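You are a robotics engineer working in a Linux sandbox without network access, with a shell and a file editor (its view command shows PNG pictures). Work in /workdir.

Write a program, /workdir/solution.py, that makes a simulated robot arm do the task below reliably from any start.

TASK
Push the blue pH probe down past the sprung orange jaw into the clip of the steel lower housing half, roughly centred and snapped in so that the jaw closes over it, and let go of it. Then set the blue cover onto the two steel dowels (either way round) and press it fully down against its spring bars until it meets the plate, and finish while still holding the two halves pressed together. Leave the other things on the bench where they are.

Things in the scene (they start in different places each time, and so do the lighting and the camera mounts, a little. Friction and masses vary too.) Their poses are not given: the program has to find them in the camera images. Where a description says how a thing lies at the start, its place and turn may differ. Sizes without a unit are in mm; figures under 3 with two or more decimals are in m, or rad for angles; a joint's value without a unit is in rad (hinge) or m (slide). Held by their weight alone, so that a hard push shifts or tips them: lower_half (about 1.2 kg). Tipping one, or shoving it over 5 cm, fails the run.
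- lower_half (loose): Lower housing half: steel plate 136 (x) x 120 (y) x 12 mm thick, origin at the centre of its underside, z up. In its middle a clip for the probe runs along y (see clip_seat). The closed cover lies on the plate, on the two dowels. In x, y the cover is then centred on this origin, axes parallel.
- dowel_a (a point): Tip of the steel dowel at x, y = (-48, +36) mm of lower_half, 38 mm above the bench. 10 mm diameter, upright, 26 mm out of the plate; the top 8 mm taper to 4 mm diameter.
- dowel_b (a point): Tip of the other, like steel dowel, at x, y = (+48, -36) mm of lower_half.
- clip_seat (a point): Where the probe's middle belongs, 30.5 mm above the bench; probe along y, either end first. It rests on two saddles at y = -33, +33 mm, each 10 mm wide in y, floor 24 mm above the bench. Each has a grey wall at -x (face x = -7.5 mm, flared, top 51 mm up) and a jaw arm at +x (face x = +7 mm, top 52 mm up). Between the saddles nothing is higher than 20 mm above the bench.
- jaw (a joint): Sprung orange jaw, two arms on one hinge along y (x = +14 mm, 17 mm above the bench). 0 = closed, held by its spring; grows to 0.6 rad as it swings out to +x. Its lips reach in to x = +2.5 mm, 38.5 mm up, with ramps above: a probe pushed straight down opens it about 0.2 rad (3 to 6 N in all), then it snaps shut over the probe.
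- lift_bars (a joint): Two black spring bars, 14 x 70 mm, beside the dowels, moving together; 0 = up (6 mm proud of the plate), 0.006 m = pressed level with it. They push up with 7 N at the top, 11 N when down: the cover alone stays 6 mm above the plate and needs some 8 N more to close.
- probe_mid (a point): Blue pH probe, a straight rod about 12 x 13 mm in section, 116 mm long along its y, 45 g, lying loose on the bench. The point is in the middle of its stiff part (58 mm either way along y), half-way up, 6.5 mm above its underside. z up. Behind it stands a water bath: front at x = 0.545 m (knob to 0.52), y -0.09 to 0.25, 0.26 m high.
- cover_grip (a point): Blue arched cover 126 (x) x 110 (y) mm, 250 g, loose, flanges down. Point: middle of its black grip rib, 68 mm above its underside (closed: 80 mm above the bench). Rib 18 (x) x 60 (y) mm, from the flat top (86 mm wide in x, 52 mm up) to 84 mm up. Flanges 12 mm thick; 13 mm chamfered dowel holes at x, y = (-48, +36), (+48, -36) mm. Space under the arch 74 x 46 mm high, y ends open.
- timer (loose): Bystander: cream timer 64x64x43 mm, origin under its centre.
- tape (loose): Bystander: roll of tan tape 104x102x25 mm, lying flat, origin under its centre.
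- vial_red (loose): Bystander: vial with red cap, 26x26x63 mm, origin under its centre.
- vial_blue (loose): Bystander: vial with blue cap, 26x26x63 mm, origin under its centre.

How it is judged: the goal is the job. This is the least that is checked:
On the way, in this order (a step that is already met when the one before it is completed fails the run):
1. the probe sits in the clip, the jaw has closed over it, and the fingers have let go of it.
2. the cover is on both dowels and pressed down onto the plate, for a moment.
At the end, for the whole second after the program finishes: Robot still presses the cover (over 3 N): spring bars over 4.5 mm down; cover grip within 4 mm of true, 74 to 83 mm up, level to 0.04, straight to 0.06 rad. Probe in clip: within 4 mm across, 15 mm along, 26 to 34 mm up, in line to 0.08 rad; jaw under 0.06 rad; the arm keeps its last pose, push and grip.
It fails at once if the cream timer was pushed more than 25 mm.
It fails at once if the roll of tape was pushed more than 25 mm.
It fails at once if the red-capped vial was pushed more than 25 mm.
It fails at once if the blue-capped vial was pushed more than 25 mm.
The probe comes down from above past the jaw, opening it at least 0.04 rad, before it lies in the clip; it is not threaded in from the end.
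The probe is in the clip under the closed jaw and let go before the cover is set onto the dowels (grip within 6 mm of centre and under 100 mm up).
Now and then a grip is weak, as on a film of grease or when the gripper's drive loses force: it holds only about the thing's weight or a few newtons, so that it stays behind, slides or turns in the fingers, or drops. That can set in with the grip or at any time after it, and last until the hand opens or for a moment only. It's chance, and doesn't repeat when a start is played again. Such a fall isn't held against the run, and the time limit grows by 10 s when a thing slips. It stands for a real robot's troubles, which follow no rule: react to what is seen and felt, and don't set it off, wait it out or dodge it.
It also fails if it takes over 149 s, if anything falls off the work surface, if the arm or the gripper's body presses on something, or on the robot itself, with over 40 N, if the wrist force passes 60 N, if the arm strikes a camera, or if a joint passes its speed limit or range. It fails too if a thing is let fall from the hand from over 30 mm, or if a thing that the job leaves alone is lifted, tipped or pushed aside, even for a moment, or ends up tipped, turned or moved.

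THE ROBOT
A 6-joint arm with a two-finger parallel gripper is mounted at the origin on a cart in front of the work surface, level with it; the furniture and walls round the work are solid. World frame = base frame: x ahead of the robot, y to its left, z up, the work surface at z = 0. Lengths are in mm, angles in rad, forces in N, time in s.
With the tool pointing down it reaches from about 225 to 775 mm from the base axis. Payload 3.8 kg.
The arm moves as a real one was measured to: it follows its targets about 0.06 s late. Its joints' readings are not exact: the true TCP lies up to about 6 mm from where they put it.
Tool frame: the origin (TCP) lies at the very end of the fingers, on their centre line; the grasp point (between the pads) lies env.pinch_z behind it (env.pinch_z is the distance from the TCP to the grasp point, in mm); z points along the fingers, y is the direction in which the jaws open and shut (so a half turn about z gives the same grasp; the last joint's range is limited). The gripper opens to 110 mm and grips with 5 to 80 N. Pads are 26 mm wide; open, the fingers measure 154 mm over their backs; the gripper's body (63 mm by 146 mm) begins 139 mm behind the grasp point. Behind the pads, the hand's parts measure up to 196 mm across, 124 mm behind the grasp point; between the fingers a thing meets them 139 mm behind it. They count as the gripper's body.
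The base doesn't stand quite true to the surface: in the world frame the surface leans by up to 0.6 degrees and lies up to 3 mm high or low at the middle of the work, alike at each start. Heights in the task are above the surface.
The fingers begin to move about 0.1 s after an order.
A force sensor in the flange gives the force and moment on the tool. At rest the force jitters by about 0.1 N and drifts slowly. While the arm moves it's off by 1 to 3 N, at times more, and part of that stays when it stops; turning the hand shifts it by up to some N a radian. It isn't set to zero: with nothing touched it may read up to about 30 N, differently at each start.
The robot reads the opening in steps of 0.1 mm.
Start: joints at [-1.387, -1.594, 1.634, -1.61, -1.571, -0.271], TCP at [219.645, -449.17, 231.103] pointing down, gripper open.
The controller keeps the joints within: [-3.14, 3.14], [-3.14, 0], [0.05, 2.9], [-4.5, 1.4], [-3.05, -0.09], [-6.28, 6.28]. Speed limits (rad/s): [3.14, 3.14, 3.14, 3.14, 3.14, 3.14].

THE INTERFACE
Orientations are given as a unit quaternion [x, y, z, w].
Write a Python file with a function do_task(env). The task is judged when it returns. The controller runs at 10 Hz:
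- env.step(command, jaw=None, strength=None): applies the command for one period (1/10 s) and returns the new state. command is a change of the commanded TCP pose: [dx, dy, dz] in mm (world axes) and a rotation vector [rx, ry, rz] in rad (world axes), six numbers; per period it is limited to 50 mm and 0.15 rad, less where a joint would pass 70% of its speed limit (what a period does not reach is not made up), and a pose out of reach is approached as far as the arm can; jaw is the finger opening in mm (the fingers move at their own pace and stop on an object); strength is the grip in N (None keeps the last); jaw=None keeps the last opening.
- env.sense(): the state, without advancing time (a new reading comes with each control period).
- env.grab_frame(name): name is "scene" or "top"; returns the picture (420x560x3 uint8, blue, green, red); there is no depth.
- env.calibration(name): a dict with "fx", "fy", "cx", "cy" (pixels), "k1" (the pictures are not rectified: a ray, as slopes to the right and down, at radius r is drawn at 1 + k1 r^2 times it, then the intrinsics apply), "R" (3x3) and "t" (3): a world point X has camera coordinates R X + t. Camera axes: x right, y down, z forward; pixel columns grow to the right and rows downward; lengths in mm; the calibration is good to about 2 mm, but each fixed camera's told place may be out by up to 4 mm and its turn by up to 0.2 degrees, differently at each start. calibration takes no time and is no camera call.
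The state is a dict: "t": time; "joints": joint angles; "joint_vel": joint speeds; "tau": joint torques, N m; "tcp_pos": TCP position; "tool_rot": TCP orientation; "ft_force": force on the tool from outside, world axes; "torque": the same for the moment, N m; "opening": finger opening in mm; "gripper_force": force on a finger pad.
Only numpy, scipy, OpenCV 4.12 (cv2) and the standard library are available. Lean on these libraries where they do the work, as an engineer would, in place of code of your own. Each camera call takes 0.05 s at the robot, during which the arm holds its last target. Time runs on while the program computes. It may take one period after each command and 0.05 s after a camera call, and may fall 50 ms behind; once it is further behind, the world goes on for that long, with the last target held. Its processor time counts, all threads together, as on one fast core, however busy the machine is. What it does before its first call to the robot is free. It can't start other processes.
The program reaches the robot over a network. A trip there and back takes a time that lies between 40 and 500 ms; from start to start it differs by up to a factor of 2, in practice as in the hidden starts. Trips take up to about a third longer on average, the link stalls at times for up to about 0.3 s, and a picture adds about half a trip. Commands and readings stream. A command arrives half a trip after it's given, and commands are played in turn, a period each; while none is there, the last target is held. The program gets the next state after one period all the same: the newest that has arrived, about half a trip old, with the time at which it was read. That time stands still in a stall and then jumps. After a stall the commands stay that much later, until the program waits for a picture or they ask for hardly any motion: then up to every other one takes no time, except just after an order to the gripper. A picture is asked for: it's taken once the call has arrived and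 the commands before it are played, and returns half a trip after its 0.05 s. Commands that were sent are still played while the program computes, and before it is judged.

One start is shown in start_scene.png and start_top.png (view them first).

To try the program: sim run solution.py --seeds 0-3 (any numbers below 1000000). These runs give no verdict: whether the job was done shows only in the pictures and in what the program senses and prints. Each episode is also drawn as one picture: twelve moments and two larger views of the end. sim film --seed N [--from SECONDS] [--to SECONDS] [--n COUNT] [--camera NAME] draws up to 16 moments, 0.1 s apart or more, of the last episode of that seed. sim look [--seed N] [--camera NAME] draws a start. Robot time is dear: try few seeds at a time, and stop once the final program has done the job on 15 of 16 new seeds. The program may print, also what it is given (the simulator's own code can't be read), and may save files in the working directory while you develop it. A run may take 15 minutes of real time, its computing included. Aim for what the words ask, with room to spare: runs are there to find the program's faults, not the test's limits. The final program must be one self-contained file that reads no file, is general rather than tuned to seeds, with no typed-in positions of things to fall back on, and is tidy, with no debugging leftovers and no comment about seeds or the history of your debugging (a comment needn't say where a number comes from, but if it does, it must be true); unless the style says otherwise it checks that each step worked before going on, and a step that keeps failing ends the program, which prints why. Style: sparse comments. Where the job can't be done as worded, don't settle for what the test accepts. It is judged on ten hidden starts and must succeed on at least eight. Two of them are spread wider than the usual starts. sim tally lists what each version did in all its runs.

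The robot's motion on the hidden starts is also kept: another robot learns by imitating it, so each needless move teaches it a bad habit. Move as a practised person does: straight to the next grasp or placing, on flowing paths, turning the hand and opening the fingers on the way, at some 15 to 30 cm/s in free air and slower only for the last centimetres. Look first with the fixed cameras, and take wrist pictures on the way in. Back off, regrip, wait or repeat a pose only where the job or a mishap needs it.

View /workdir/start_scene.png

View /workdir/start_top.png

```bash
cd /workdir; ls -la; sim --help; nproc; python3 -c "import cv2,scipy,numpy;print(cv2.__version__,scipy.__version__,numpy.__version__)"
```

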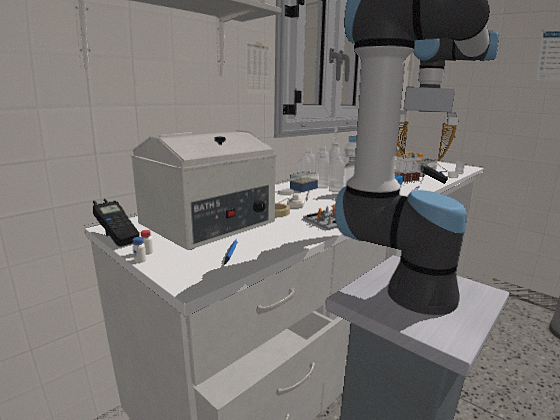

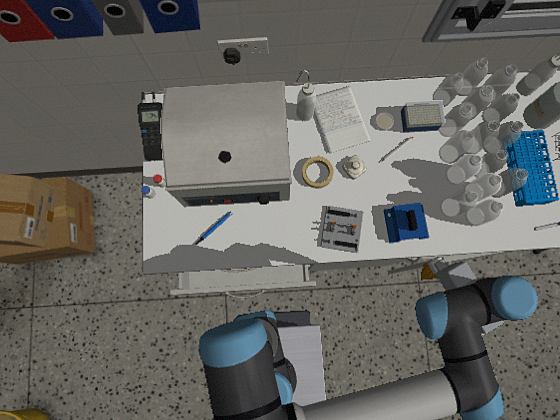

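```text
total 820
drwxr-xr-x  3 agent agent   4096 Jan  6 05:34 .
drwxr-xr-x 23 root  root    4096 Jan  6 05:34 ..
drwxr-xr-x  2 agent agent   4096 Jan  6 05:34 pics
-rw-r--r--  1 agent agent 405230 Jan  1  1970 start_scene.png
-rw-r--r--  1 agent agent 420615 Jan  1  1970 start_top.png
usage: sim [-h] {run,look,film,tally} ...

positional arguments:
  {run,look,film,tally}

options:
  -h, --help            show this help message and exit
4
4.12.0 1.16.1 2.3.5
```

```bash
cd /workdir; ls pics; for c in run look film tally; do sim $c --help; done
python3 -c "
import cv2
a=cv2.imread('start_top.png');cv2.imwrite('pics/z1.png',cv2.resize(a[140:290,170:470],None,fx=5,fy=5,interpolation=cv2.INTER_CUBIC))
a=cv2.imread('start_scene.png');cv2.imwrite('pics/z2.png',cv2.resize(a[140:290,170:470],None,fx=5,fy=5,interpolation=cv2.INTER_CUBIC))"
```

View /workdir/pics/z1.png

View /workdir/pics/z2.png

```text
usage: sim run [-h] [--seeds SEEDS] [--film] program

positional arguments:
  program

options:
  -h, --help     show this help message and exit
  --seeds SEEDS
  --film
usage: sim look [-h] [--seed SEED] [--camera CAMERA]

options:
  -h, --help       show this help message and exit
  --seed SEED
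  --camera CAMERA
usage: sim film [-h] [--seed SEED] [--from START] [--to STOP] [--n N]
                [--camera CAMERA]

options:
  -h, --help       show this help message and exit
  --seed SEED
  --from START
  --to STOP
  --n N
  --camera CAMERA
usage: sim tally [-h] [program]

positional arguments:
  program

options:
  -h, --help  show this help message and exit
```

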